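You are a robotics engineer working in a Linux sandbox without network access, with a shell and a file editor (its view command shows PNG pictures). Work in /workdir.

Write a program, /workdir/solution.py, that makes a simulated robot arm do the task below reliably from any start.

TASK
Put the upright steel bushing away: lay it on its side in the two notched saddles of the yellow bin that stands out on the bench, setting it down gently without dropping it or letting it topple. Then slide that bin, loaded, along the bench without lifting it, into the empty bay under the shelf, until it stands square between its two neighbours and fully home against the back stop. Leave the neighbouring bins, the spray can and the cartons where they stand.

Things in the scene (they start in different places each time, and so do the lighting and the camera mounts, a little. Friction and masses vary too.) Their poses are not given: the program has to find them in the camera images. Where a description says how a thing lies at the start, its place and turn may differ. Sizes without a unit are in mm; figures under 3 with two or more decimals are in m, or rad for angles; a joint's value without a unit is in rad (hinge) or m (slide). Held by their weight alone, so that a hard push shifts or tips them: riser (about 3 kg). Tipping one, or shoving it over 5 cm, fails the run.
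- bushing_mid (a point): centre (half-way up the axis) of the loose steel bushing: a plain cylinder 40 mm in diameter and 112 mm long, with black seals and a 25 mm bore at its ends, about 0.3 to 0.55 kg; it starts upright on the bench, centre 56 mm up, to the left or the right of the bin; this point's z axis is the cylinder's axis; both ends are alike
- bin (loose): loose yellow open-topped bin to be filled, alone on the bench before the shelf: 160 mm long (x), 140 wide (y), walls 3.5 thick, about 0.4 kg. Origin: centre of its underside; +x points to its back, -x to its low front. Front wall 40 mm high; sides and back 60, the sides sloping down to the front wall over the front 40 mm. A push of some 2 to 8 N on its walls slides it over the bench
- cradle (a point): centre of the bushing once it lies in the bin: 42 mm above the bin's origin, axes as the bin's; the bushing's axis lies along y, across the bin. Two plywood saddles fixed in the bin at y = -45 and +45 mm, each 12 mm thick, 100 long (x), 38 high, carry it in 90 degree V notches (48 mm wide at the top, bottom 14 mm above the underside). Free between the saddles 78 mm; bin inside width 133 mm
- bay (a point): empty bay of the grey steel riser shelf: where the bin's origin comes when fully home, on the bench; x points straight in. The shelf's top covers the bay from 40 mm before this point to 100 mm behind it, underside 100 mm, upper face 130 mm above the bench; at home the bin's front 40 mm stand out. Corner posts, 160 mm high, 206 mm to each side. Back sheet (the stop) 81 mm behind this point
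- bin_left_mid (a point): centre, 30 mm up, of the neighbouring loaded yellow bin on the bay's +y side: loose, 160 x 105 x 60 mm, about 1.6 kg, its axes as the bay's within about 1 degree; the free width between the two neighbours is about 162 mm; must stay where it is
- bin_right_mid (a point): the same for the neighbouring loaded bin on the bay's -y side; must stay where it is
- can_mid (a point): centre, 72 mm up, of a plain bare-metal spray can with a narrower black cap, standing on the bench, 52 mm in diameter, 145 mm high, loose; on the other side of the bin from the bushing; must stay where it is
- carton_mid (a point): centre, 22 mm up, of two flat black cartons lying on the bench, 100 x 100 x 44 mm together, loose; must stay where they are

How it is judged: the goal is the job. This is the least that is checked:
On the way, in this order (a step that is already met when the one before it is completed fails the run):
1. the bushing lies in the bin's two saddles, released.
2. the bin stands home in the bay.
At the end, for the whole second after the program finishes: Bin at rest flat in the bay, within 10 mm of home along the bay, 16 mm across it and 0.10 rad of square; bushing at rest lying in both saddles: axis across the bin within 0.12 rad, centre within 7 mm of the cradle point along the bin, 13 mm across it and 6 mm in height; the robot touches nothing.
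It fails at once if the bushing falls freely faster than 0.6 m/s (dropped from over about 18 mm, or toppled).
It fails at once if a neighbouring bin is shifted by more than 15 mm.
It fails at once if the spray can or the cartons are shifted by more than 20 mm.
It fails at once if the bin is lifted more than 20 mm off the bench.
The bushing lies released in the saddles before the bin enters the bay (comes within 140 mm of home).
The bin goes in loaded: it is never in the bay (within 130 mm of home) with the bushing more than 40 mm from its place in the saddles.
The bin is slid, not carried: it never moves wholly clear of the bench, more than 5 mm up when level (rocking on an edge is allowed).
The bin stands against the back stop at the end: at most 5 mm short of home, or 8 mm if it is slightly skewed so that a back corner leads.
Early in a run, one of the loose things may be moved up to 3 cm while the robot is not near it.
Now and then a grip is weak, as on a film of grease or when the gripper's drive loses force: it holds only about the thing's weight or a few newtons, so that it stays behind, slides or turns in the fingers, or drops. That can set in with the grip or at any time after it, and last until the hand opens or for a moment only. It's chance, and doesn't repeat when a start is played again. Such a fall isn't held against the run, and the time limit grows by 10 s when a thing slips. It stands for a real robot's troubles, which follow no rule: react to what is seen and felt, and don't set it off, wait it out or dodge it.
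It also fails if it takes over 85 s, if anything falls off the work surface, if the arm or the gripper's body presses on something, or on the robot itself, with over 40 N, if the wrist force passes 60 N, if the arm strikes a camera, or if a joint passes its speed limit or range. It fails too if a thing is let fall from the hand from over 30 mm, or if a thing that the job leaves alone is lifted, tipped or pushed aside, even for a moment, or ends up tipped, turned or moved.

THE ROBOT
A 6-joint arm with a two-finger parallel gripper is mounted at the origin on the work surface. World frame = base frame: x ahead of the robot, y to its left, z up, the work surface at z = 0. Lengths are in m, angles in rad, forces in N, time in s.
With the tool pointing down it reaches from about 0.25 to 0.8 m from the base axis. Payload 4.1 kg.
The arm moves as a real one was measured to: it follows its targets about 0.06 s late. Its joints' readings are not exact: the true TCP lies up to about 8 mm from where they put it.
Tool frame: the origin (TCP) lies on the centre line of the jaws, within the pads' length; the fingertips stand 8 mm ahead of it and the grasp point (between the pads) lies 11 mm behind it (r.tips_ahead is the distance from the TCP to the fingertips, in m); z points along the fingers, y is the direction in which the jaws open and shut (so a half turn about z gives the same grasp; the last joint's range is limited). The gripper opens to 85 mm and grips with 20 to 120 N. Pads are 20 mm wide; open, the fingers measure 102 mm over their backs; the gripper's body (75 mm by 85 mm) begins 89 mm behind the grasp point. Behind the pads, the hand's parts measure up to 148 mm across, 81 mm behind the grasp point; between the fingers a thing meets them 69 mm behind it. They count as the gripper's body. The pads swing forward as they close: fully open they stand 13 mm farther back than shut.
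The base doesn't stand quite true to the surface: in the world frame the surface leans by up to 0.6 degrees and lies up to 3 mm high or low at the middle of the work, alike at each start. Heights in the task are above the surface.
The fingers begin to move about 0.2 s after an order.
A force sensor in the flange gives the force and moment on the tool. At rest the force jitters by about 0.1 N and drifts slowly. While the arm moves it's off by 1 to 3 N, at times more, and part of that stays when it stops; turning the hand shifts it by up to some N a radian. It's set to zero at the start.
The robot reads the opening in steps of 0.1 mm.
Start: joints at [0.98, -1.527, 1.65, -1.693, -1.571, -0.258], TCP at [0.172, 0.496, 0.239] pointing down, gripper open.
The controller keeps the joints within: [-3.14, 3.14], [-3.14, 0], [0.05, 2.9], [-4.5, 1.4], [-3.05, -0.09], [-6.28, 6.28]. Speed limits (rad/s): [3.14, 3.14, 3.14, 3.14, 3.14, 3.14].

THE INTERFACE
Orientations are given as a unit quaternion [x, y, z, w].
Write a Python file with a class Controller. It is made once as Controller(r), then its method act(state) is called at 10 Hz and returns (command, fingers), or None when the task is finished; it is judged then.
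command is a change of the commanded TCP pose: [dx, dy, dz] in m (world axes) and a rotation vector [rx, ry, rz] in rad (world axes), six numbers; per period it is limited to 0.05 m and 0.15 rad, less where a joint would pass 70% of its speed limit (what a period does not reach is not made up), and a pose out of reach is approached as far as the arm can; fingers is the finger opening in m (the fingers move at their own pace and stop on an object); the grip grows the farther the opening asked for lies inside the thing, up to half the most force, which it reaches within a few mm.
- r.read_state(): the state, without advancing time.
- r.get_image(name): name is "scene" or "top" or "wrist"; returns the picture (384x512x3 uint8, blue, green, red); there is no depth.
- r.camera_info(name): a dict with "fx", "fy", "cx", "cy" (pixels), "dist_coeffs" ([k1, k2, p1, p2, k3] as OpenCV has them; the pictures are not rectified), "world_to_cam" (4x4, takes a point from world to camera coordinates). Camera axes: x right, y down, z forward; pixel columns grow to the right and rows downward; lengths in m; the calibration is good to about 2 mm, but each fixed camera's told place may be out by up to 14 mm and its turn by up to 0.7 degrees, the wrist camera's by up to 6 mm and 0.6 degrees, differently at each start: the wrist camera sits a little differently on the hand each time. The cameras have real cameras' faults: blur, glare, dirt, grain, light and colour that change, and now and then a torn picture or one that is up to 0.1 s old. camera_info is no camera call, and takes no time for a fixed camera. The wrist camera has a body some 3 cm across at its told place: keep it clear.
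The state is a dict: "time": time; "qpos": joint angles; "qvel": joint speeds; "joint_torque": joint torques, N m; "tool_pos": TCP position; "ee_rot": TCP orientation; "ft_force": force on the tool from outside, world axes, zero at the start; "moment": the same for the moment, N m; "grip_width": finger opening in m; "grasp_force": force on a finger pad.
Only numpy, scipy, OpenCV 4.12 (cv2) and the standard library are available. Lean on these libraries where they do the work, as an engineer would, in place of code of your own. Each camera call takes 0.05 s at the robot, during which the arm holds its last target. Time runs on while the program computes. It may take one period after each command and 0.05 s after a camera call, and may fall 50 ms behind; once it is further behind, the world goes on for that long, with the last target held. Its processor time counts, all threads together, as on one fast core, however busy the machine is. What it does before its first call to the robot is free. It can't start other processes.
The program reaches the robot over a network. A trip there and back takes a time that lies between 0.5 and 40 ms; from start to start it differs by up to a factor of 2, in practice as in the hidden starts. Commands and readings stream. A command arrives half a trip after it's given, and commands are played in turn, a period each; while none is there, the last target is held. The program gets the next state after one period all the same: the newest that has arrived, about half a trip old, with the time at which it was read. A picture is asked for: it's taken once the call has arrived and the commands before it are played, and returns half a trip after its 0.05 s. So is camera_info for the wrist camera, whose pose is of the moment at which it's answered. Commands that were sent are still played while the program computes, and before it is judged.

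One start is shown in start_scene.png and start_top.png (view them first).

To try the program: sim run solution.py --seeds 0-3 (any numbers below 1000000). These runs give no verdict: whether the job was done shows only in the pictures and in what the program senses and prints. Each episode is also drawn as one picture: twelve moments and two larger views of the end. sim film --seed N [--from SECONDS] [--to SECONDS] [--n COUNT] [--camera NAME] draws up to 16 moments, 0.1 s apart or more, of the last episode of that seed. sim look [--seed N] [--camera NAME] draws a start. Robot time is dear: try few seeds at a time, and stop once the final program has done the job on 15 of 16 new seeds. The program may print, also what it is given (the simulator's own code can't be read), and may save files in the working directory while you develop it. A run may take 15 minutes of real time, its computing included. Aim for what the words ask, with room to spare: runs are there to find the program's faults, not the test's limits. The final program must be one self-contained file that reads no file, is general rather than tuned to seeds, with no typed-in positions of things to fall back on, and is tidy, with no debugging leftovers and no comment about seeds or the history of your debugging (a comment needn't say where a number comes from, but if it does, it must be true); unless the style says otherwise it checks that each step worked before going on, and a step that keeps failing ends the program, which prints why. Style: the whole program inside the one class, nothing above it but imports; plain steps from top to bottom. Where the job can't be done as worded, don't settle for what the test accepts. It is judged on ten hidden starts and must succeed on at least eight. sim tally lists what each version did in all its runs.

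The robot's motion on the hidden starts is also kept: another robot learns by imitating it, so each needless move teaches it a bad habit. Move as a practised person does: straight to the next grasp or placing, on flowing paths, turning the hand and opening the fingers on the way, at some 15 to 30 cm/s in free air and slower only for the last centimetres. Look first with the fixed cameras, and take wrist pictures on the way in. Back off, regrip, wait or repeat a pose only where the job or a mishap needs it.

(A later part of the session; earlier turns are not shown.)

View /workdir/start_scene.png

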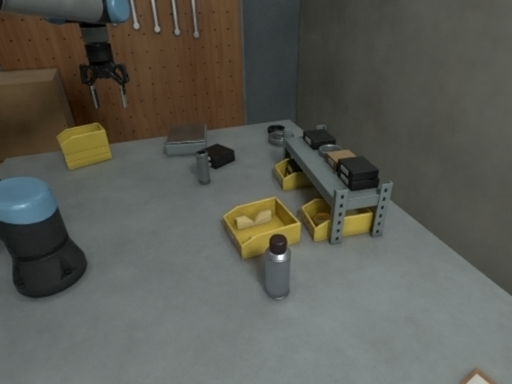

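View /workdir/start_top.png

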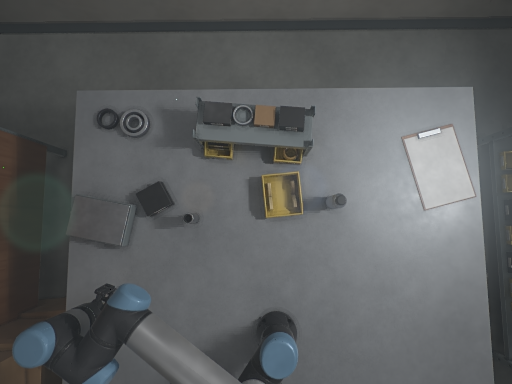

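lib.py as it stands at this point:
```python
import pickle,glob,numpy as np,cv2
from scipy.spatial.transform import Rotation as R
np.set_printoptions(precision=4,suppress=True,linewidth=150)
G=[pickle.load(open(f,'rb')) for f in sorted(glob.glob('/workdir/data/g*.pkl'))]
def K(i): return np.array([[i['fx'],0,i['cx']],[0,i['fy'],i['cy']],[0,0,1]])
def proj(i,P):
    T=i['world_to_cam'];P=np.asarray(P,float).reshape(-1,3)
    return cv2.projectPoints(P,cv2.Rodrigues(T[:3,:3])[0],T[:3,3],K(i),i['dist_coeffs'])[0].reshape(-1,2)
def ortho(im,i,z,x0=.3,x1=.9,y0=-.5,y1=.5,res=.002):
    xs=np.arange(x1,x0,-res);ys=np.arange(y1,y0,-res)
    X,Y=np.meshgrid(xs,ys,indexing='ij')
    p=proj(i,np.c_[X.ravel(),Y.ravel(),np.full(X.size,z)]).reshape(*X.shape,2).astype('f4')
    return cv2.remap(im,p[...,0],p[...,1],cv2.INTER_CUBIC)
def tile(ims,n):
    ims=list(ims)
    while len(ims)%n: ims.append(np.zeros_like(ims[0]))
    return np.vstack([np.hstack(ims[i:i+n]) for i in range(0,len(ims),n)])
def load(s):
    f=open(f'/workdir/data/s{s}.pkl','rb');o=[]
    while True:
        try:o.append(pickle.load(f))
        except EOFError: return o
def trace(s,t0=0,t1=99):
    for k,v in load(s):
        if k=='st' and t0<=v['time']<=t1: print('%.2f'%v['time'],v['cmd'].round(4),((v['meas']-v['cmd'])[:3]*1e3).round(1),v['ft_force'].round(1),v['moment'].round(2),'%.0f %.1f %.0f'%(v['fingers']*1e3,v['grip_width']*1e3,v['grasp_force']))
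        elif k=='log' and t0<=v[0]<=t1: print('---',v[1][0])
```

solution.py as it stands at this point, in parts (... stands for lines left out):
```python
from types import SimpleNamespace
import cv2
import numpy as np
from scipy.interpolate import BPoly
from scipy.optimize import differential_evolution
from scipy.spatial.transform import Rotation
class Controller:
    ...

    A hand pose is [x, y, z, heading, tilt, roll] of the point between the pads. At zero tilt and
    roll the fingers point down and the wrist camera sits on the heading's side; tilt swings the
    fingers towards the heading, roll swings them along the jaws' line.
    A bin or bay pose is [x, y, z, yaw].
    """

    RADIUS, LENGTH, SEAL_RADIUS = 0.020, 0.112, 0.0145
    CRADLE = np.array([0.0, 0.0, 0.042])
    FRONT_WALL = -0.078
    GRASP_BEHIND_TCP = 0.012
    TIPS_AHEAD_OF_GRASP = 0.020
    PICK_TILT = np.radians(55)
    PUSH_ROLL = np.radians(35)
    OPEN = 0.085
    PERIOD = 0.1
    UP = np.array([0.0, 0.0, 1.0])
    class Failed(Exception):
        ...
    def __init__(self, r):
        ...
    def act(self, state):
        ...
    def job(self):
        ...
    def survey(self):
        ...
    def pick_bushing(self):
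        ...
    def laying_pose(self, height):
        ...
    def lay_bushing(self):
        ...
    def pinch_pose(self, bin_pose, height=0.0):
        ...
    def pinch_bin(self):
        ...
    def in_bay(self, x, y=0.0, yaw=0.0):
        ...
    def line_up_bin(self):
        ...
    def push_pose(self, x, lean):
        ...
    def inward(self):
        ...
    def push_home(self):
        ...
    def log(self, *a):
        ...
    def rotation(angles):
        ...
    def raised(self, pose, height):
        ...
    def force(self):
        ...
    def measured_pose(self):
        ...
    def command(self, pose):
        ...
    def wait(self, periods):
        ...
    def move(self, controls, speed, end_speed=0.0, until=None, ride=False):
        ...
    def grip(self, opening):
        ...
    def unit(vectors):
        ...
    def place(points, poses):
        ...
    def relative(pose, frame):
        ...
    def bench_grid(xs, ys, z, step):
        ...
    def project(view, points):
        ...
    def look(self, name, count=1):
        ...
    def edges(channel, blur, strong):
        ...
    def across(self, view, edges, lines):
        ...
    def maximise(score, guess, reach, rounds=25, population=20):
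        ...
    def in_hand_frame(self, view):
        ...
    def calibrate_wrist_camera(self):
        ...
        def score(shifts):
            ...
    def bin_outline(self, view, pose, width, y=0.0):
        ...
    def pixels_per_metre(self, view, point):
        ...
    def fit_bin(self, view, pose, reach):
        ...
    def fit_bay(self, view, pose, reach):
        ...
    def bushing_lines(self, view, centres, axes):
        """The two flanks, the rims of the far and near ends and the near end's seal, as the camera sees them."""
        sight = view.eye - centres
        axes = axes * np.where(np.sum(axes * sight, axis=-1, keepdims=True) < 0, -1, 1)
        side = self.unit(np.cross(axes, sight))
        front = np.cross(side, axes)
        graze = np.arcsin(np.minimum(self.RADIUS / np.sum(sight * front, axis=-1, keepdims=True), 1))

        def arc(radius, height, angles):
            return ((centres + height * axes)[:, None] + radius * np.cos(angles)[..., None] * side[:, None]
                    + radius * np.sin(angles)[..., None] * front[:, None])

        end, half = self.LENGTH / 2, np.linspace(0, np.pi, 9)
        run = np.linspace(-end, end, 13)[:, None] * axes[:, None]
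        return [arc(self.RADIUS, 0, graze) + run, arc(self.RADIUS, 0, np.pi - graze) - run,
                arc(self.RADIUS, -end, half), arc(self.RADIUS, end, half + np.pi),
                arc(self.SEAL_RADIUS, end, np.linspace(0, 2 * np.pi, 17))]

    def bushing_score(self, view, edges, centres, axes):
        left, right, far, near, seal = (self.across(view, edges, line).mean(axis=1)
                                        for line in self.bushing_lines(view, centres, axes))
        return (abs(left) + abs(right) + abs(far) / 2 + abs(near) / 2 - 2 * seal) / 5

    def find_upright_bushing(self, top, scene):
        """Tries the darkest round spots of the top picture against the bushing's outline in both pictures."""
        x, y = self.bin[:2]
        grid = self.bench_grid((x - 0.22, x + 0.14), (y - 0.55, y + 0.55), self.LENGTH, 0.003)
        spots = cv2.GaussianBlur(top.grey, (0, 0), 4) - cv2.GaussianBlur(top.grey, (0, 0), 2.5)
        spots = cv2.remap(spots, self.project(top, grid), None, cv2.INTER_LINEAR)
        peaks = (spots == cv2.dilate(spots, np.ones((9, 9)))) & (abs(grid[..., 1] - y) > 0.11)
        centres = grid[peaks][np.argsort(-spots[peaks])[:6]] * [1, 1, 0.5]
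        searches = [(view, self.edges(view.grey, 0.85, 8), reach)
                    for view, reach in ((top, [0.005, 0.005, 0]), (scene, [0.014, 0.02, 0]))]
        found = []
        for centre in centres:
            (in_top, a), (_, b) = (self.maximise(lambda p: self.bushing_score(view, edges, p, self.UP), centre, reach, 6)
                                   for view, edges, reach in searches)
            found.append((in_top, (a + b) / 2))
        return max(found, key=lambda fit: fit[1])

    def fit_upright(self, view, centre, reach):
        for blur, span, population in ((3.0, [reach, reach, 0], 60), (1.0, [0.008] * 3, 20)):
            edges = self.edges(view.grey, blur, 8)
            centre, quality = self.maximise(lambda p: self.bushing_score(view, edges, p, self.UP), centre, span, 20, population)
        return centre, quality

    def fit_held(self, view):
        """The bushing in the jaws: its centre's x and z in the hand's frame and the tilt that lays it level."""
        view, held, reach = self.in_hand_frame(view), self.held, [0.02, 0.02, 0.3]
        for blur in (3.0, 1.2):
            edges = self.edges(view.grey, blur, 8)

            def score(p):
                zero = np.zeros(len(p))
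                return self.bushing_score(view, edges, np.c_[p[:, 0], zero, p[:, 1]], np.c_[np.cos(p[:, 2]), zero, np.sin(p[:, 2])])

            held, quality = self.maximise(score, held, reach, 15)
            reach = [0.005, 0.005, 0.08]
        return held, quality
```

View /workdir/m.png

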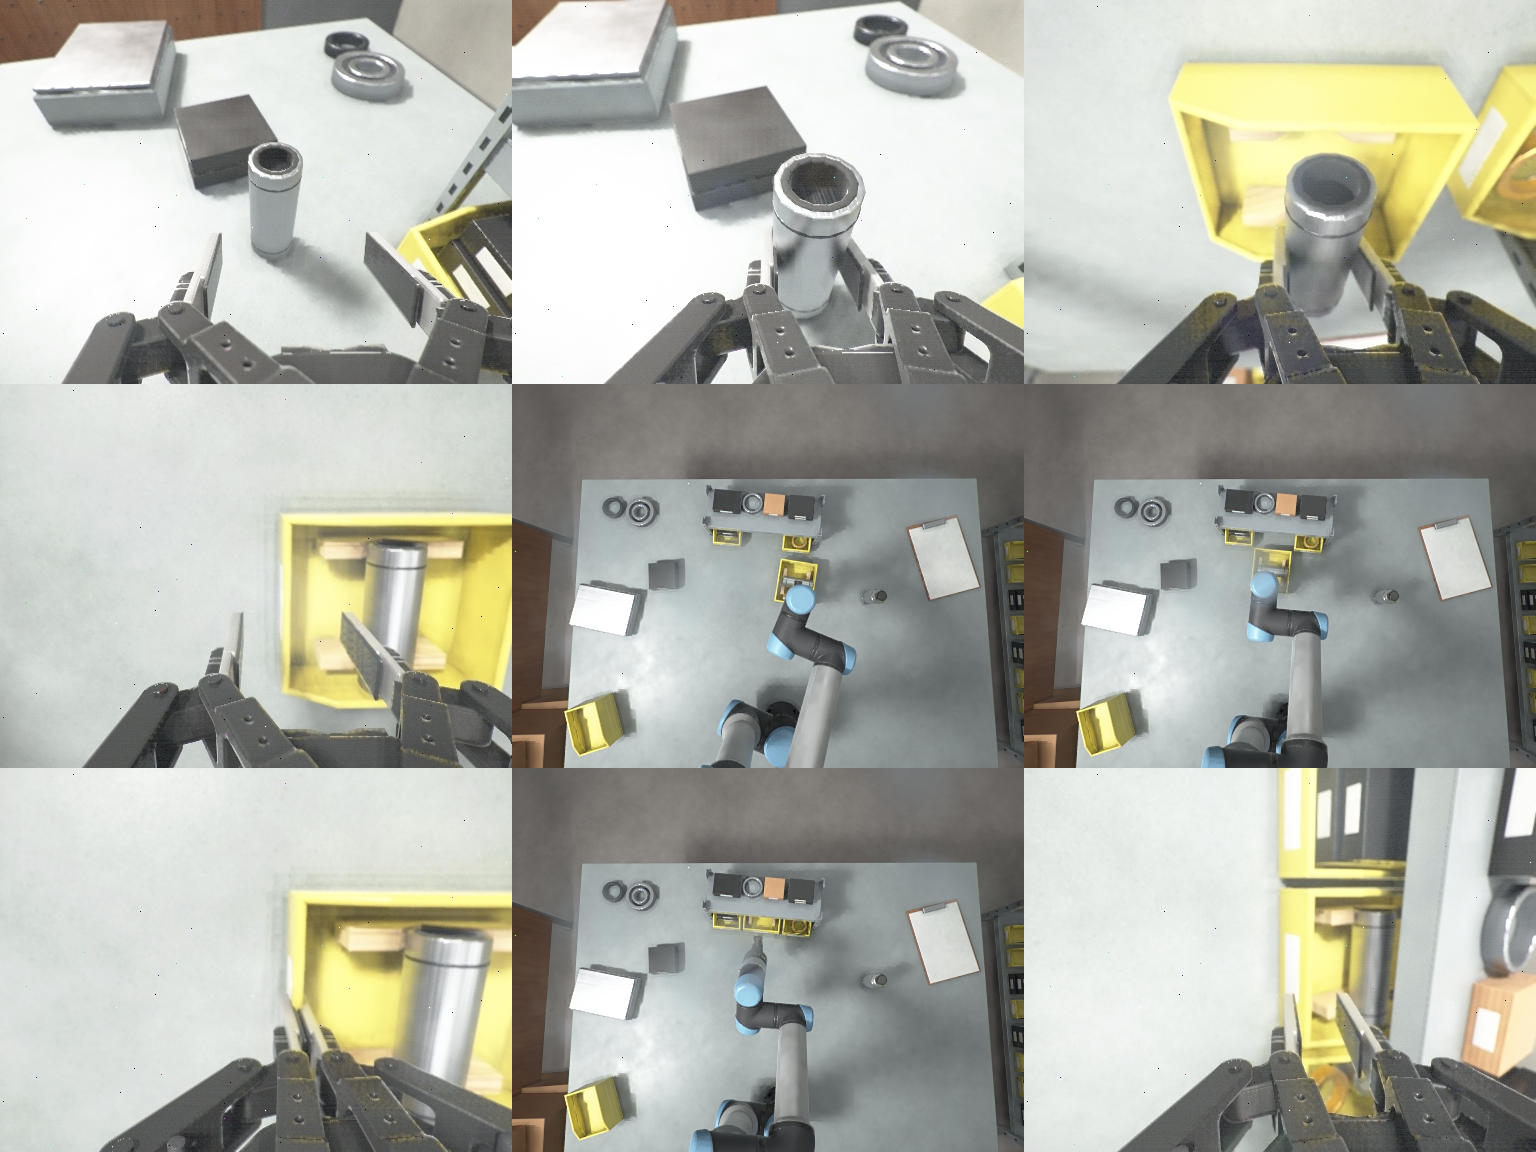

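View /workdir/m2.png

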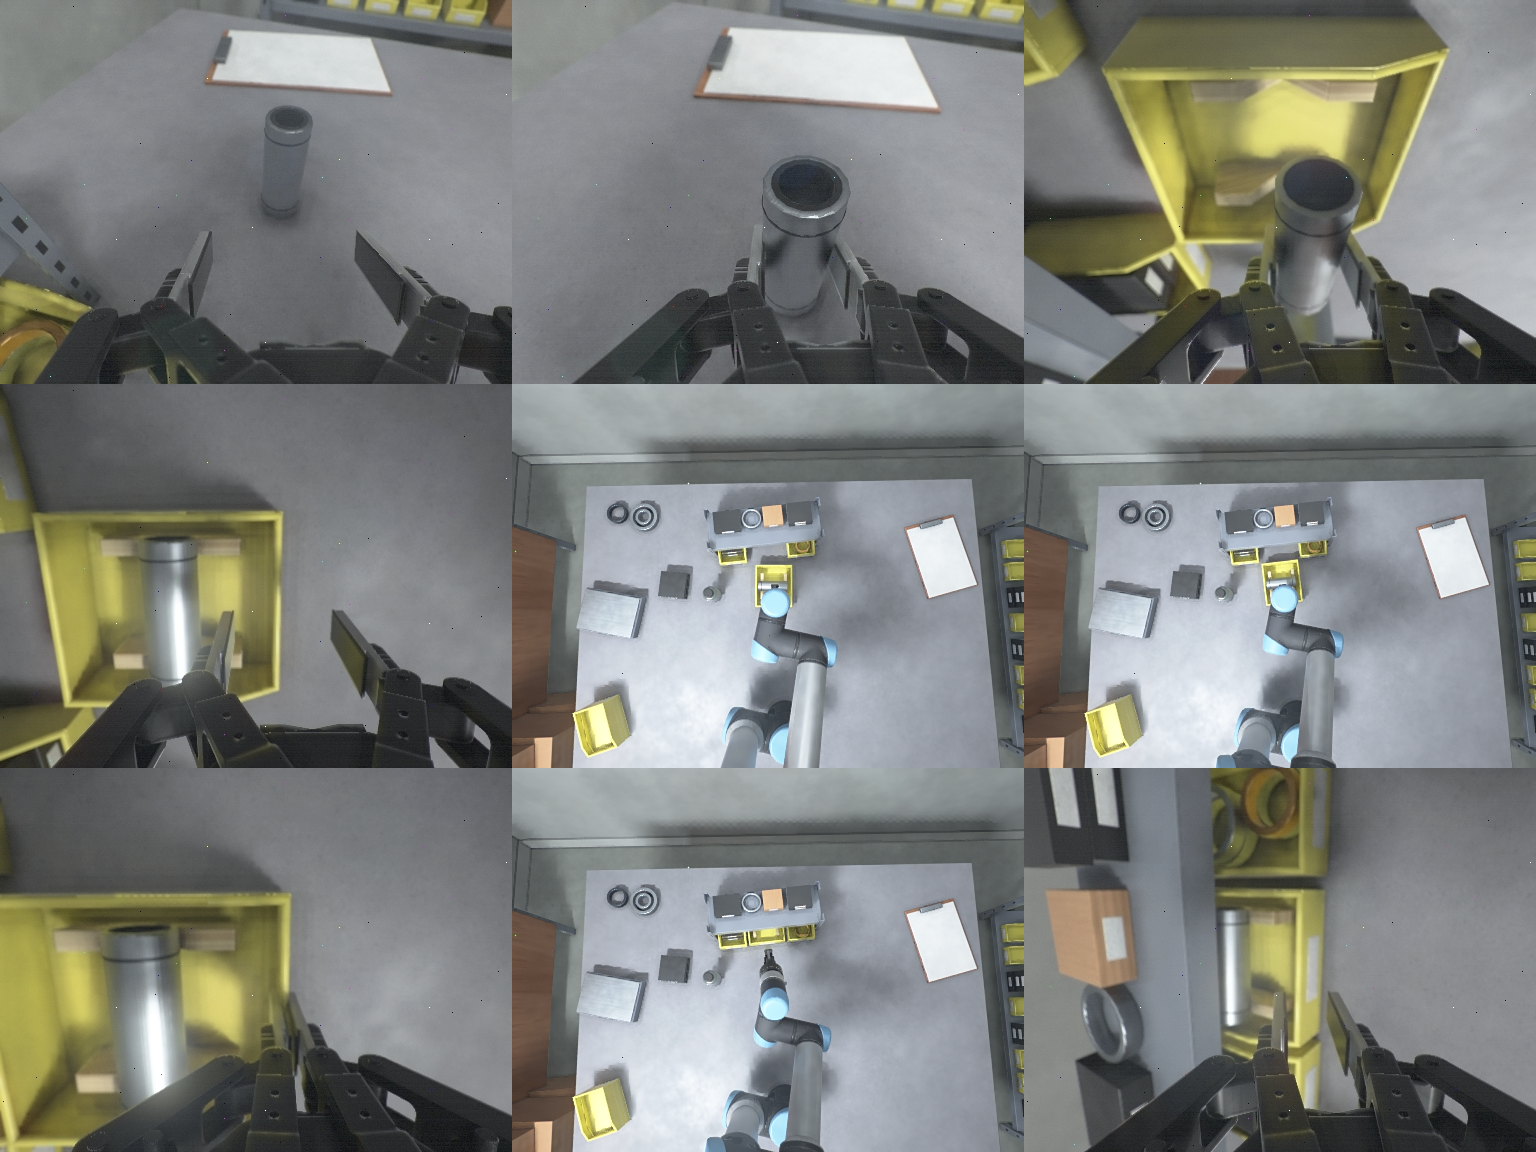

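```bash
cd /workdir; cat >> lib.py <<'E'
import importlib,solution
class FR:
    tips_ahead=.008
    def __init__(s): s.e=None
    def get_image(s,n): s.k+=1; return s.e['ims'][s.k%len(s.e['ims'])]
    def camera_info(s,n): return s.e['info']
def replay(s):
    L=load(s);r=FR();c=solution.Controller(r);c.log=lambda *a:None
    I=[v for k,v in L if k=='img']
    def view(e):
        r.e=e;r.k=0;c.pose=e['pose'];v=c.look(e['name'],len(e['ims']))
        v.pic=cv2.undistort(e['ims'][0],v.K,np.asarray(e['info']['dist_coeffs']));return v
    r.e=I[0];r.k=0;c.pose=I[0]['pose'];c.calibrate_wrist_camera()
    return c,I,view,[v for k,v in L if k=='log']
def draw(c,v,lines,Z=3,col=(0,0,255),size=None,ctr=None):
    im=cv2.resize(v.pic,None,fx=Z,fy=Z,interpolation=2)
    for l in lines: cv2.polylines(im,[((c.project(v,l.reshape(-1,3))*Z+Z/2-.5)*16).astype('i4')],False,col,1,16,4)
    if size: im=cv2.getRectSubPix(im,size,tuple(map(float,c.project(v,ctr)*Z)))
    return im
E
python3 -c "
from lib import *
ims=[]
for s in (0,1):
    c,I,view,L=replay(s);W=[e for e in I if e['name']=='wrist']
    b=L[2][1][1];v=view(W[1]);ims.append(draw(c,v,c.bushing_lines(v,b[None],c.UP),5,size=(480,680),ctr=b))
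    for e in W[2:4]:
        v=c.in_hand_frame(view(e));a=np.radians(-35)
        ims.append(draw(c,v,c.bushing_lines(v,np.zeros((1,3)),np.array([np.cos(a),0,np.sin(a)])),3.5,size=(480,680),ctr=np.array([.01,0,-.005])))
cv2.imwrite('m.png',tile(ims,3));trace(1,9.5,11);trace(1,14,20.2)"
```

View /workdir/m.png

```text
9.56 [ 0.5139  0.0332  0.0693 -1.6005 -0.8227  0.    ] [-0.4 -0.1  3.1] [-5.   3.2 -4.3] [-2.44  0.14 -0.05] 28 36.4 63
9.66 [ 0.5139  0.0332  0.068  -1.6005 -0.8227  0.    ] [-0.3 -0.   1.7] [-5.7  2.4 -4.2] [-2.39  0.14 -0.05] 28 36.4 63
9.76 [ 0.5139  0.0332  0.0666 -1.6005 -0.8227  0.    ] [-0.2 -0.   1.8] [-5.5  2.7 -3.8] [-2.36  0.15 -0.06] 28 36.4 63
9.86 [ 0.5139  0.0332  0.0652 -1.6005 -0.8227  0.    ] [-0.2 -0.   1.9] [-5.5  2.6 -4.1] [-2.36  0.14 -0.07] 28 36.4 63
9.96 [ 0.5139  0.0332  0.0637 -1.6005 -0.8227  0.    ] [-0.2 -0.   2. ] [-5.8  2.6 -4.3] [-2.36  0.13 -0.07] 28 36.4 63
10.06 [ 0.5139  0.0332  0.0623 -1.6005 -0.8227  0.    ] [-0.2 -0.   2. ] [-5.1  2.9 -4. ] [-2.36  0.14 -0.06] 28 36.4 63
10.16 [ 0.5139  0.0332  0.0608 -1.6005 -0.8227  0.    ] [-0.2 -0.   2. ] [-5.4  2.4 -3.8] [-2.37  0.14 -0.06] 28 36.4 63
10.26 [ 0.5139  0.0332  0.0594 -1.6005 -0.8227  0.    ] [-0.2 -0.   2. ] [-5.   2.7 -4. ] [-2.37  0.15 -0.06] 28 36.4 63
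10.36 [ 0.5139  0.0332  0.0579 -1.6005 -0.8227  0.    ] [-0.2 -0.   2. ] [-5.1  2.6 -4. ] [-2.37  0.14 -0.05] 28 36.4 63
--- touch
10.46 [ 0.5139  0.0332  0.0579 -1.6005 -0.8227  0.    ] [-0.2  0.   0.7] [-6.8  3.7  1.1] [-1.36  0.44  0.2 ] 60 36.4 63
10.56 [ 0.5139  0.0332  0.0579 -1.6005 -0.8227  0.    ] [-0.1  0.1  0. ] [-7.5  4.1  4.2] [-0.69  0.58  0.32] 60 36.4 63
10.66 [ 0.5139  0.0332  0.0579 -1.6005 -0.8227  0.    ] [-0.1  0.1  0.1] [-7.5  4.2  4.3] [-0.77  0.57  0.31] 60 36.4 63
10.76 [ 0.5139  0.0332  0.0579 -1.6005 -0.8227  0.    ] [-0.  0.  0.] [-5.6  2.7  1. ] [-1.23  0.13 -0.06] 60 48.6 0
10.86 [ 0.5139  0.0332  0.0579 -1.6005 -0.8227  0.    ] [0. 0. 0.] [-5.1  2.8  1.1] [-1.24  0.12 -0.06] 60 59.9 0
10.96 [ 0.5138  0.0332  0.0607 -1.6005 -0.8223  0.    ] [ 0.   0.  -2.8] [-5.   3.1  1.1] [-1.23  0.11 -0.05] 60 60.1 0
14.04 [ 0.4369  0.0333  0.0465 -1.6001  0.      0.    ] [-0.  0. -0.] [-5.2  5.7  0.3] [-0.    0.02 -0.11] 0 17.8 0
14.14 [ 0.4369  0.0333  0.0465 -1.6001  0.      0.    ] [-0.2 -0.  -0.1] [-12.4   5.2   5.7] [-0.12  0.82 -0.14] 0 2.9 8
14.24 [ 0.4369  0.0333  0.0465 -1.6001  0.      0.    ] [ 0.1 -0.   0.1] [-5.7  5.7  0.6] [-0.06 -0.09 -0.16] 0 1.1 40
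14.34 [ 0.4369  0.0326  0.0464 -1.5896  0.      0.    ] [0.1 0.7 0.1] [-5.7  5.6  0.6] [-0.06 -0.12 -0.17] 0 1.1 40
14.44 [ 0.437   0.032   0.0464 -1.5581  0.      0.    ] [0.  1.  0.1] [-5.8  5.9 -0. ] [ 0.   -0.16 -0.23] 0 1.1 40
14.54 [ 0.4381  0.0339  0.0464 -1.5182  0.      0.    ] [-1.1 -1.6  0.1] [-5.5  5.   0.9] [-0.32 -0.1  -0.32] 0 1.7 25
14.64 [ 0.4431  0.0374  0.0463 -1.4873  0.      0.    ] [-5.6 -4.9  0.1] [-6.1  3.6  1.7] [-0.62  0.   -0.35] 0 1.7 25
14.74 [ 0.4476  0.0386  0.0463 -1.4817  0.      0.    ] [-7.6 -3.6  0.1] [-7.5  2.6  1.7] [-0.54  0.28 -0.29] 0 1.7 25
14.84 [ 0.4491  0.0388  0.0463 -1.4814  0.      0.    ] [-4.3 -1.   0.1] [-7.9  5.   3.3] [-0.15  0.46 -0.16] 0 1.7 25
14.94 [ 0.4491  0.0388  0.0463 -1.4814  0.      0.    ] [-0.9 -0.2  0.1] [-8.4  4.4  2.7] [-0.12  0.43 -0.16] 0 1.7 25
15.04 [ 0.4491  0.0388  0.0463 -1.4814  0.      0.    ] [ 0.  -0.   0.1] [-8.   4.4  2.9] [-0.1   0.49 -0.14] 0 1.7 25
--- staged
15.14 [ 0.4519  0.0393  0.0463 -1.4814  0.      0.    ] [-2.8 -0.6  0.1] [-7.7  4.3  2.3] [-0.12  0.37 -0.14] 0 1.7 25
15.44 [ 0.4601  0.0403  0.0464 -1.4814  0.      0.    ] [-9.9 -1.4  0. ] [-8.3  4.1  2.9] [-0.14  0.56 -0.14] 0 1.7 25
15.54 [ 0.4697  0.0413  0.0463 -1.4814  0.      0.    ] [-14.8  -1.6   0. ] [-9.   4.8  0.8] [-0.06  0.52 -0.12] 0 1.7 25
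15.64 [ 0.4794  0.0422  0.0463 -1.4814  0.      0.    ] [-15.7  -1.6   0.1] [-9.2  4.6  2.2] [-0.04  0.57 -0.11] 0 1.7 25
15.74 [ 0.4891  0.0431  0.0463 -1.4814  0.      0.    ] [-15.6  -1.5   0.1] [-8.6  6.   1.9] [-0.05  0.54 -0.11] 0 1.7 25
15.84 [ 0.4987  0.044   0.0463 -1.4814  0.      0.    ] [-15.6  -1.5   0.1] [-8.6  4.2  2.6] [-0.04  0.54 -0.12] 0 1.7 25
15.94 [ 0.5084  0.0449  0.0463 -1.4814  0.      0.    ] [-15.6  -1.5   0.1] [-7.2  4.3  3. ] [-0.04  0.54 -0.11] 0 1.7 25
16.04 [ 0.518   0.0457  0.0463 -1.4814  0.      0.    ] [-15.6  -1.4   0.1] [-8.5  4.6  2. ] [-0.03  0.53 -0.11] 0 1.7 25
16.14 [ 0.5277  0.0466  0.0463 -1.4814  0.      0.    ] [-15.6  -1.4   0.1] [-9.3  4.6  2.5] [-0.04  0.54 -0.11] 0 1.7 25
16.24 [ 0.5367  0.0474  0.0463 -1.4814  0.      0.    ] [-15.   -1.4   0.1] [-8.5  6.3  2.6] [-0.05  0.53 -0.1 ] 0 1.7 25
16.34 [ 0.5423  0.0479  0.0463 -1.4814  0.      0.    ] [-11.1  -1.    0.1] [-8.7  4.8  3.2] [-0.05  0.5  -0.11] 0 1.7 25
16.44 [ 0.5442  0.0481  0.0464 -1.4814  0.      0.    ] [-5.3 -0.5  0.1] [-8.   5.2  3.1] [-0.03  0.43 -0.11] 0 1.7 25
16.54 [ 0.5442  0.0481  0.0464 -1.4814  0.      0.    ] [-1.1 -0.1  0.1] [-8.4  4.8  3. ] [-0.04  0.42 -0.11] 26 1.7 25
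16.64 [ 0.5442  0.0481  0.0464 -1.4814  0.      0.    ] [ 0.1 -0.   0.1] [-7.8  4.9  3.1] [-0.06  0.45 -0.12] 26 1.7 25
16.74 [ 0.5442  0.0481  0.0464 -1.4814  0.      0.    ] [ 0.  -0.   0.1] [-7.3  5.   2.3] [-0.08  0.23 -0.12] 26 1.7 25
16.84 [ 0.5444  0.0481  0.0464 -1.4814  0.      0.0132] [-0.2 -0.  -0.1] [-6.   5.1  0.1] [-0.    0.02 -0.12] 26 13.9 0
16.94 [ 0.5449  0.0481  0.0467 -1.4814  0.      0.0523] [-0.6 -0.1 -0.3] [-5.7  5.1  0.8] [ 0.01  0.01 -0.12] 26 25.8 0
17.04 [ 0.5459  0.0482  0.047  -1.4814  0.      0.1057] [-1.  -0.1 -0.5] [-5.8  4.9 -0. ] [-0.    0.03 -0.11] 26 26.0 0
17.14 [ 0.5471  0.0483  0.0474 -1.4814  0.      0.1591] [-1.6 -0.2 -0.6] [-6.1  5.4 -0.4] [-0.01  0.12 -0.12] 26 26.0 0
17.24 [ 0.5487  0.0485  0.0477 -1.4814  0.      0.2125] [-2.2 -0.2 -0.6] [-6.1  4.6 -1.3] [-0.01  0.25 -0.11] 26 26.0 0
17.34 [ 0.5507  0.0486  0.048  -1.4814  0.      0.2659] [-2.8 -0.3 -0.6] [-6.5  4.2 -2.4] [-0.    0.33 -0.11] 26 26.0 0
17.44 [ 0.5531  0.0489  0.0484 -1.4814  0.      0.3193] [-3.5 -0.3 -0.6] [-6.7  4.9 -0.5] [-0.02  0.42 -0.11] 26 26.0 0
17.54 [ 0.5562  0.0491  0.0487 -1.4814  0.      0.3728] [-4.5 -0.4 -0.7] [-8.7  5.9  1.1] [-0.07  1.09 -0.11] 26 26.0 1
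17.64 [ 0.5601  0.0495  0.049  -1.4814  0.      0.4262] [-5.7 -0.5 -0.6] [-9.5  4.8  0.4] [-0.07  1.05 -0.12] 26 26.0 1
17.74 [ 0.5653  0.05    0.0494 -1.4814  0.      0.4796] [-7.5 -0.7 -0.6] [-9.4  6.5  0.7] [-0.06  1.12 -0.11] 26 26.0 1
17.84 [ 0.5727  0.0506  0.0497 -1.4814  0.      0.533 ] [-10.5  -1.   -0.7] [-8.7  5.5 -0.1] [-0.07  1.21 -0.1 ] 26 26.0 1
17.94 [ 0.5838  0.0516  0.05   -1.4814  0.      0.5814] [-15.6  -1.4  -0.7] [-7.7  5.4 -1.6] [-0.08  1.34 -0.1 ] 26 26.0 1
18.04 [ 0.5946  0.0526  0.0501 -1.4814  0.      0.6044] [-17.7  -1.6  -0.6] [-8.8  5.8 -2.4] [-0.08  1.48 -0.09] 26 26.0 1
18.14 [ 0.6018  0.0532  0.0502 -1.4814  0.      0.6102] [-14.1  -1.2  -0.5] [-8.8  5.1 -1.4] [-0.07  1.36 -0.09] 26 26.0 1
18.24 [ 0.6052  0.0535  0.0502 -1.4814  0.      0.6109] [-8.1 -0.7 -0.4] [-8.3  5.5 -0.5] [-0.08  1.38 -0.11] 26 26.0 1
18.34 [ 0.6063  0.0536  0.0502 -1.4814  0.      0.6109] [-3.4 -0.3 -0.2] [-8.3  5.2 -1.7] [-0.09  1.46 -0.11] 26 26.0 1
18.44 [ 0.6075  0.0537  0.0502 -1.4814  0.      0.6109] [-2.  -0.2 -0.2] [-9.   5.1 -1.6] [-0.08  1.47 -0.11] 26 26.0 1
18.54 [ 0.6087  0.0539  0.0502 -1.4814  0.      0.6109] [-2.  -0.2 -0.2] [-9.3  4.8 -1.6] [-0.08  1.48 -0.1 ] 26 26.0 1
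18.64 [ 0.6099  0.054   0.0502 -1.4814  0.      0.6109] [-2.1 -0.2 -0.2] [-8.7  4.6 -1.7] [-0.08  1.48 -0.1 ] 26 26.0 1
18.74 [ 0.6111  0.0541  0.0502 -1.4814  0.      0.6109] [-2.1 -0.2 -0.1] [-9.1  4.6 -1.8] [-0.09  1.47 -0.1 ] 26 26.0 1
18.84 [ 0.6123  0.0542  0.0502 -1.4814  0.      0.6109] [-2.  -0.2 -0.1] [-9.1  5.1 -1.8] [-0.09  1.46 -0.11] 26 26.0 1
18.94 [ 0.6135  0.0543  0.0502 -1.4814  0.      0.6109] [-2.  -0.2 -0.1] [-9.   4.3 -1.7] [-0.08  1.46 -0.1 ] 26 26.0 1
19.04 [ 0.6146  0.0544  0.0502 -1.4814  0.      0.6109] [-2.  -0.2 -0.1] [-9.1  4.4 -2. ] [-0.07  1.45 -0.09] 26 26.0 1
19.14 [ 0.6158  0.0545  0.0502 -1.4814  0.      0.6109] [-2.  -0.2 -0.1] [-9.   4.2 -1.8] [-0.08  1.45 -0.1 ] 26 26.0 1
19.24 [ 0.6169  0.0546  0.0502 -1.4814  0.      0.6109] [-2.  -0.2 -0.1] [-8.6  4.9 -1.5] [-0.08  1.44 -0.1 ] 26 26.0 1
19.34 [ 0.6181  0.0547  0.0502 -1.4814  0.      0.6109] [-2.  -0.2 -0.1] [-9.1  4.9 -1.9] [-0.08  1.43 -0.1 ] 26 26.0 1
19.44 [ 0.6193  0.0548  0.0502 -1.4814  0.      0.6109] [-2.  -0.2 -0.1] [-8.8  4.7 -1.7] [-0.08  1.42 -0.11] 26 26.0 1
19.54 [ 0.6204  0.0549  0.0502 -1.4814  0.      0.6109] [-2.  -0.2 -0.1] [-9.2  4.  -1.6] [-0.07  1.42 -0.11] 26 26.0 1
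19.64 [ 0.6216  0.055   0.0502 -1.4814  0.      0.6109] [-2.  -0.2 -0.1] [-9.6  4.2 -1. ] [-0.07  1.42 -0.1 ] 26 26.0 1
--- home
19.74 [ 0.6202  0.0549  0.0522 -1.4814  0.      0.6109] [ 0.5  0.2 -2.2] [-14.6   6.    1.9] [0.42 2.22 0.25] 26 26.0 3
19.84 [ 0.6159  0.0545  0.0584 -1.4814  0.      0.6109] [ 4.9  0.6 -7.7] [-7.1  4.4 -3.1] [-0.06  1.19 -0.11] 26 26.0 0
19.94 [ 0.6088  0.0539  0.0685 -1.4814  0.      0.6109] [  9.5   0.9 -14.1] [-6.5  4.9 -3. ] [-0.06  1.   -0.1 ] 26 26.0 0
20.04 [ 0.601   0.0532  0.0797 -1.4814  0.      0.6109] [ 12.    1.1 -17.6] [-7.5  5.7 -2.7] [-0.04  1.02 -0.1 ] 26 26.0 0
20.14 [ 0.5932  0.0525  0.0909 -1.4814  0.      0.6109] [ 12.6   1.1 -18.2] [-7.   5.3 -1.9] [-0.03  1.02 -0.1 ] 26 26.0 0
```

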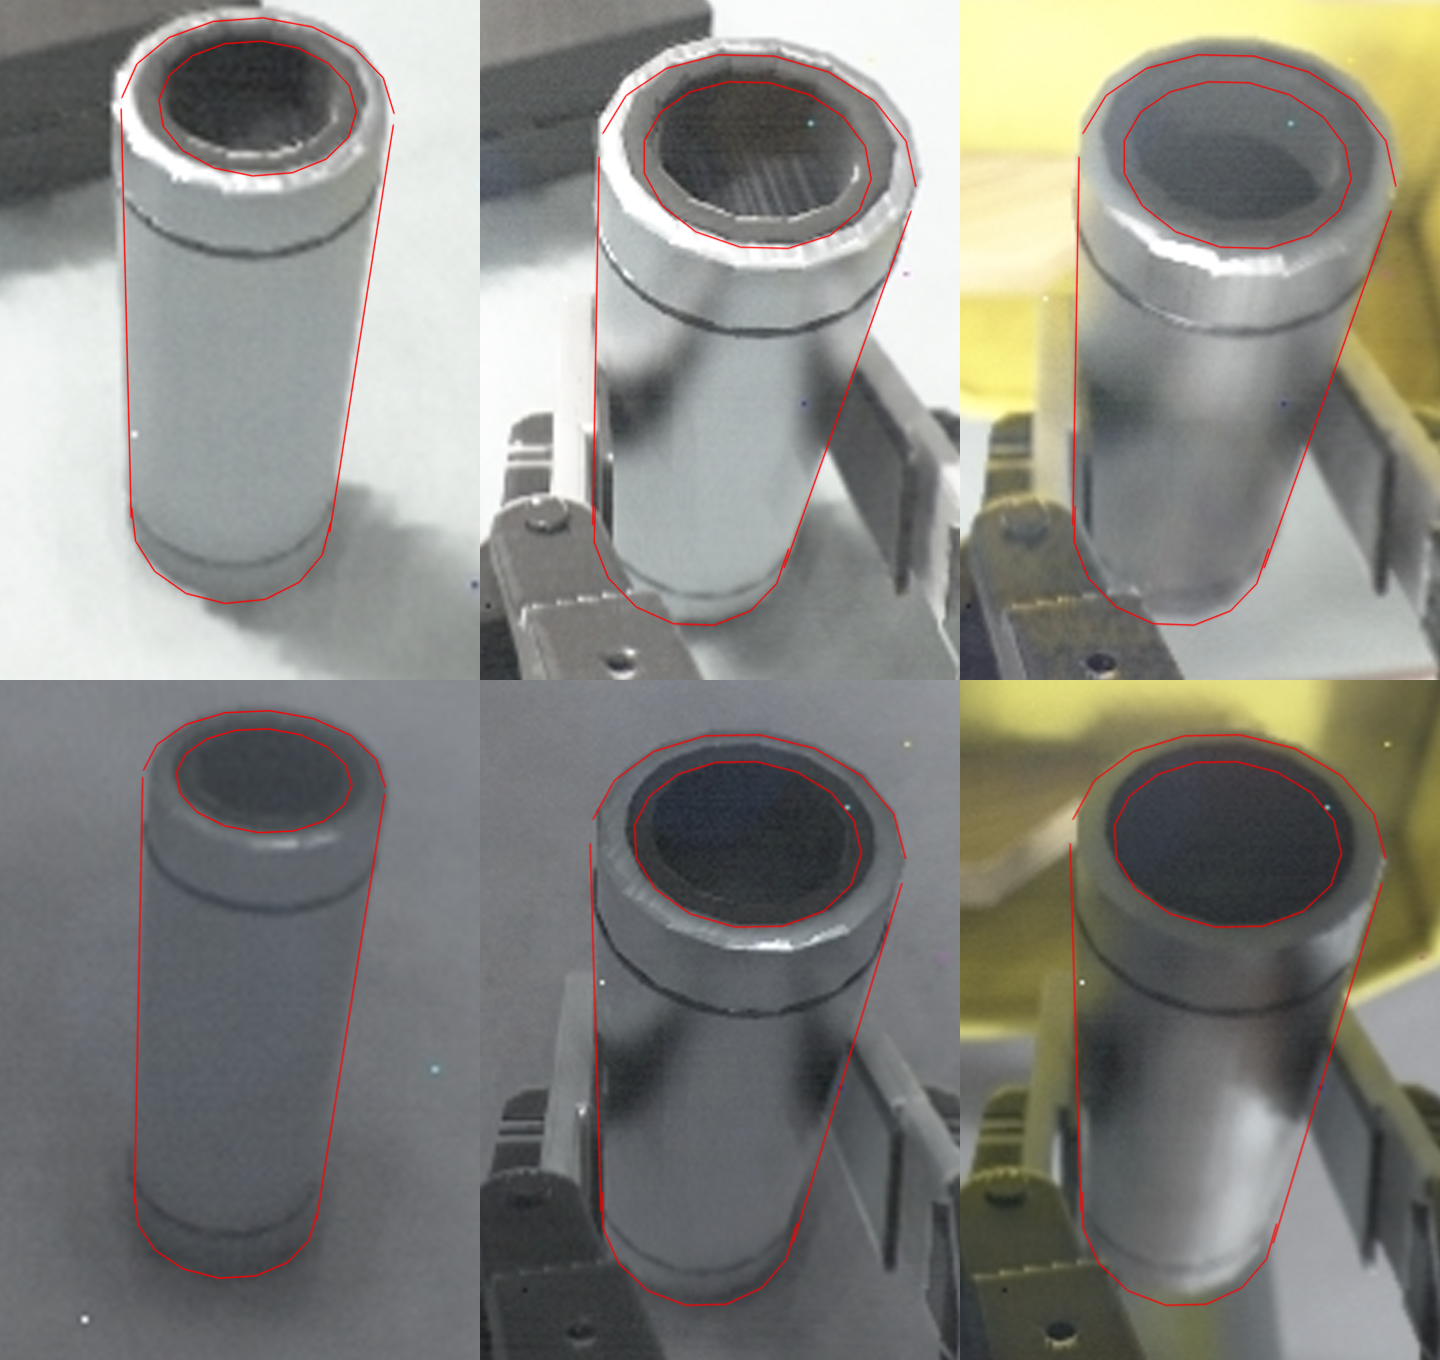

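```bash
cd /workdir; python3 - <<'E'
s=open('solution.py').read()
s=s.replace("RADIUS, LENGTH, SEAL_RADIUS = 0.020, 0.112, 0.0145","RADIUS, LENGTH, SEAL_RADIUS, GROOVE = 0.020, 0.112, 0.016, 0.045")
a=s.index("        return [arc(self.RADIUS, 0, graze)");b=s.index("    def find_upright")
s=s[:a]+'''        return [arc(self.RADIUS, 0, graze) + run, arc(self.RADIUS, 0, np.pi - graze) - run,
                arc(self.RADIUS, 0.001 - end, half), arc(self.RADIUS, end - 0.001, half + np.pi),
                arc(self.SEAL_RADIUS, end, np.linspace(0, 2 * np.pi, 21)),
                np.hstack([arc(self.RADIUS, height, half * 0.7 + 0.15 * np.pi) for height in (-self.GROOVE, self.GROOVE)])]

    def bushing_scorer(self, view, blur):
        """A function that tells how well bushings with given centres and axes match the picture."""
        edges = self.edges(view.grey, blur, 8)
        valleys = cv2.GaussianBlur(view.grey, (0, 0), 2 * blur) - cv2.GaussianBlur(view.grey, (0, 0), 0.8 * blur)
        valleys /= abs(valleys) + 2

        def score(centres, axes):
            *lines, grooves = self.bushing_lines(view, centres, axes)
            left, right, far, near, seal = (self.across(view, edges, line).mean(axis=1) for line in lines)
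            dark = cv2.remap(valleys, self.project(view, grooves), None, cv2.INTER_LINEAR).mean(axis=1)
            return (abs(left) + abs(right) + abs(far) / 2 + abs(near) / 2 - 2 * seal + 2 * dark) / 6

        return score

'''+s[b:]
s=s.replace("searches = [(view, self.edges(view.grey, 0.85, 8), reach)","searches = [(self.bushing_scorer(view, 0.85), reach)")
s=s.replace("self.bushing_score(view, edges, p, self.UP), centre, reach, 6)\n                                   for view, edges, reach in","score(p, self.UP), centre, reach, 6)\n                                   for score, reach in")
s=s.replace("""            edges = self.edges(view.grey, blur, 8)
            centre, quality = self.maximise(lambda p: self.bushing_score(view, edges, p, self.UP)""","""            score = self.bushing_scorer(view, blur)
            centre, quality = self.maximise(lambda p: score(p, self.UP)""")
s=s.replace("""            edges = self.edges(view.grey, blur, 8)

            def score""","""            match = self.bushing_scorer(view, blur)

            def score""").replace("self.bushing_score(view, edges, np.c_","match(np.c_")
open('solution.py','w').write(s)
E
cat > t4.py <<'E'
from lib import *
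D=[]
for s in (0,1):
    c,I,view,L=replay(s);W=[e for e in I if e['name']=='wrist']
    D.append((c,[view(e) for e in W[1:4]],L[2][1][1]))
for sr in (.0155,.016,.0165,.017):
  for g in (.043,.044,.045,.046):
    o=[];q=0
    for c,V,b in D:
        c.SEAL_RADIUS=sr;c.GROOVE=g;c.held=np.array([0,0,-.611])
        p,k=c.fit_upright(V[0],b,.02);q+=k;o+=list(p*1e3-b*1e3)
        for v in V[1:]:
            p,k=c.fit_held(v);q+=k;o+=list(p*[1e3,1e3,57.3])
    print(sr,g,round(q,2),np.round(o,1))
E
python3 t4.py
```

```text
0.0155 0.043 2.3 [ -0.1   0.5   0.9   1.2   0.3 -34.7   5.7  -2.6 -38.3  -0.   -0.3   1.5   4.1  18.8 -44.9   9.2   8.6 -47.2]
0.0155 0.044 2.45 [  0.3   1.8  -1.   -0.8  -2.6 -31.7   6.   -1.8 -39.5   0.7  -3.7  -1.9   2.   -0.3 -35.7   9.9   6.6 -47.6]
0.0155 0.045 2.39 [  0.6   2.9  -2.9  -0.9  -2.7 -32.1   6.2  -2.4 -40.1   1.2  -6.5  -4.8   2.5  -1.2 -36.3  12.1   7.1 -50.6]
0.0155 0.046 2.33 [  1.1   4.   -4.3  -0.6  -3.1 -32.7   1.4  -0.2 -36.6  -2.3   8.2   6.3   2.2  -0.8 -36.7  11.9   7.2 -50.8]
0.016 0.043 2.46 [ -0.3   0.4   1.2  -2.3   0.3 -30.6   5.3  -1.7 -38.2  -0.1  -0.1   1.7   1.7   0.1 -35.1   9.4   7.9 -47.2]
0.016 0.044 2.49 [  0.1   1.4  -0.3  -1.4  -1.9 -31.4   5.5  -1.8 -38.8   0.5  -3.3  -1.5   1.7   0.2 -35.6  11.    9.7 -50.5]
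0.016 0.045 2.41 [  0.4   2.4  -2.   -0.8  -3.  -32.1   6.   -1.7 -39.7   1.   -5.7  -4.2   1.9  -0.1 -36.2  11.4   9.  -50.9]
0.016 0.046 2.29 [  1.    3.9  -4.1  -0.8  -2.6 -32.6   5.9  -1.5 -40.1  -2.4   8.    6.3   2.1  -0.5 -36.7  11.6   7.7 -50.9]
0.0165 0.043 2.47 [ -0.4   0.4   1.1  -0.9  -2.8 -30.9   5.   -0.8 -38.2  -0.2   0.3   2.1   1.3   0.8 -35.    9.8  12.6 -49.7]
0.0165 0.044 2.53 [ -0.1   1.4  -0.2  -0.7  -3.  -31.5   5.2  -1.5 -38.7   0.4  -3.1  -1.1   1.4   0.9 -35.4   0.5  -2.6 -32.8]
0.0165 0.045 2.38 [  0.2   2.1  -1.3  -0.7  -3.  -32.    5.6  -1.1 -39.7   1.   -5.7  -4.1   1.6   0.5 -36.   10.4  10.6 -50.6]
0.0165 0.046 2.24 [  1.    3.9  -4.   -0.8  -2.8 -32.5   5.7  -1.2 -39.8  -2.5   7.9   6.5   1.7   0.1 -36.5   0.9  -3.4 -34.1]
0.017 0.043 2.44 [ -0.8   0.3   1.6   0.1  -4.2 -31.1   3.4  -2.5 -35.5  -0.2   0.4   2.2   0.9   1.7 -34.8   8.9  14.4 -49.5]
0.017 0.044 2.42 [ -0.2   1.6  -0.1   0.   -3.7 -31.7   3.7  -3.  -36.1   0.5  -2.9  -0.9   0.8   1.8 -35.3   9.4  13.1 -50. ]
0.017 0.045 2.29 [  0.    2.1  -1.   -3.2  -5.7 -27.8   5.1  -0.9 -39.2   1.   -5.9  -4.1   1.2   1.1 -35.8   9.7  12.1 -50.4]
0.017 0.046 2.08 [  1.1   4.2  -4.5  -3.1  -5.5 -28.7   3.8  -3.1 -36.8   1.   -3.6   0.1   1.6   0.5 -36.4  -2.7 -20.7 -22.4]
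```

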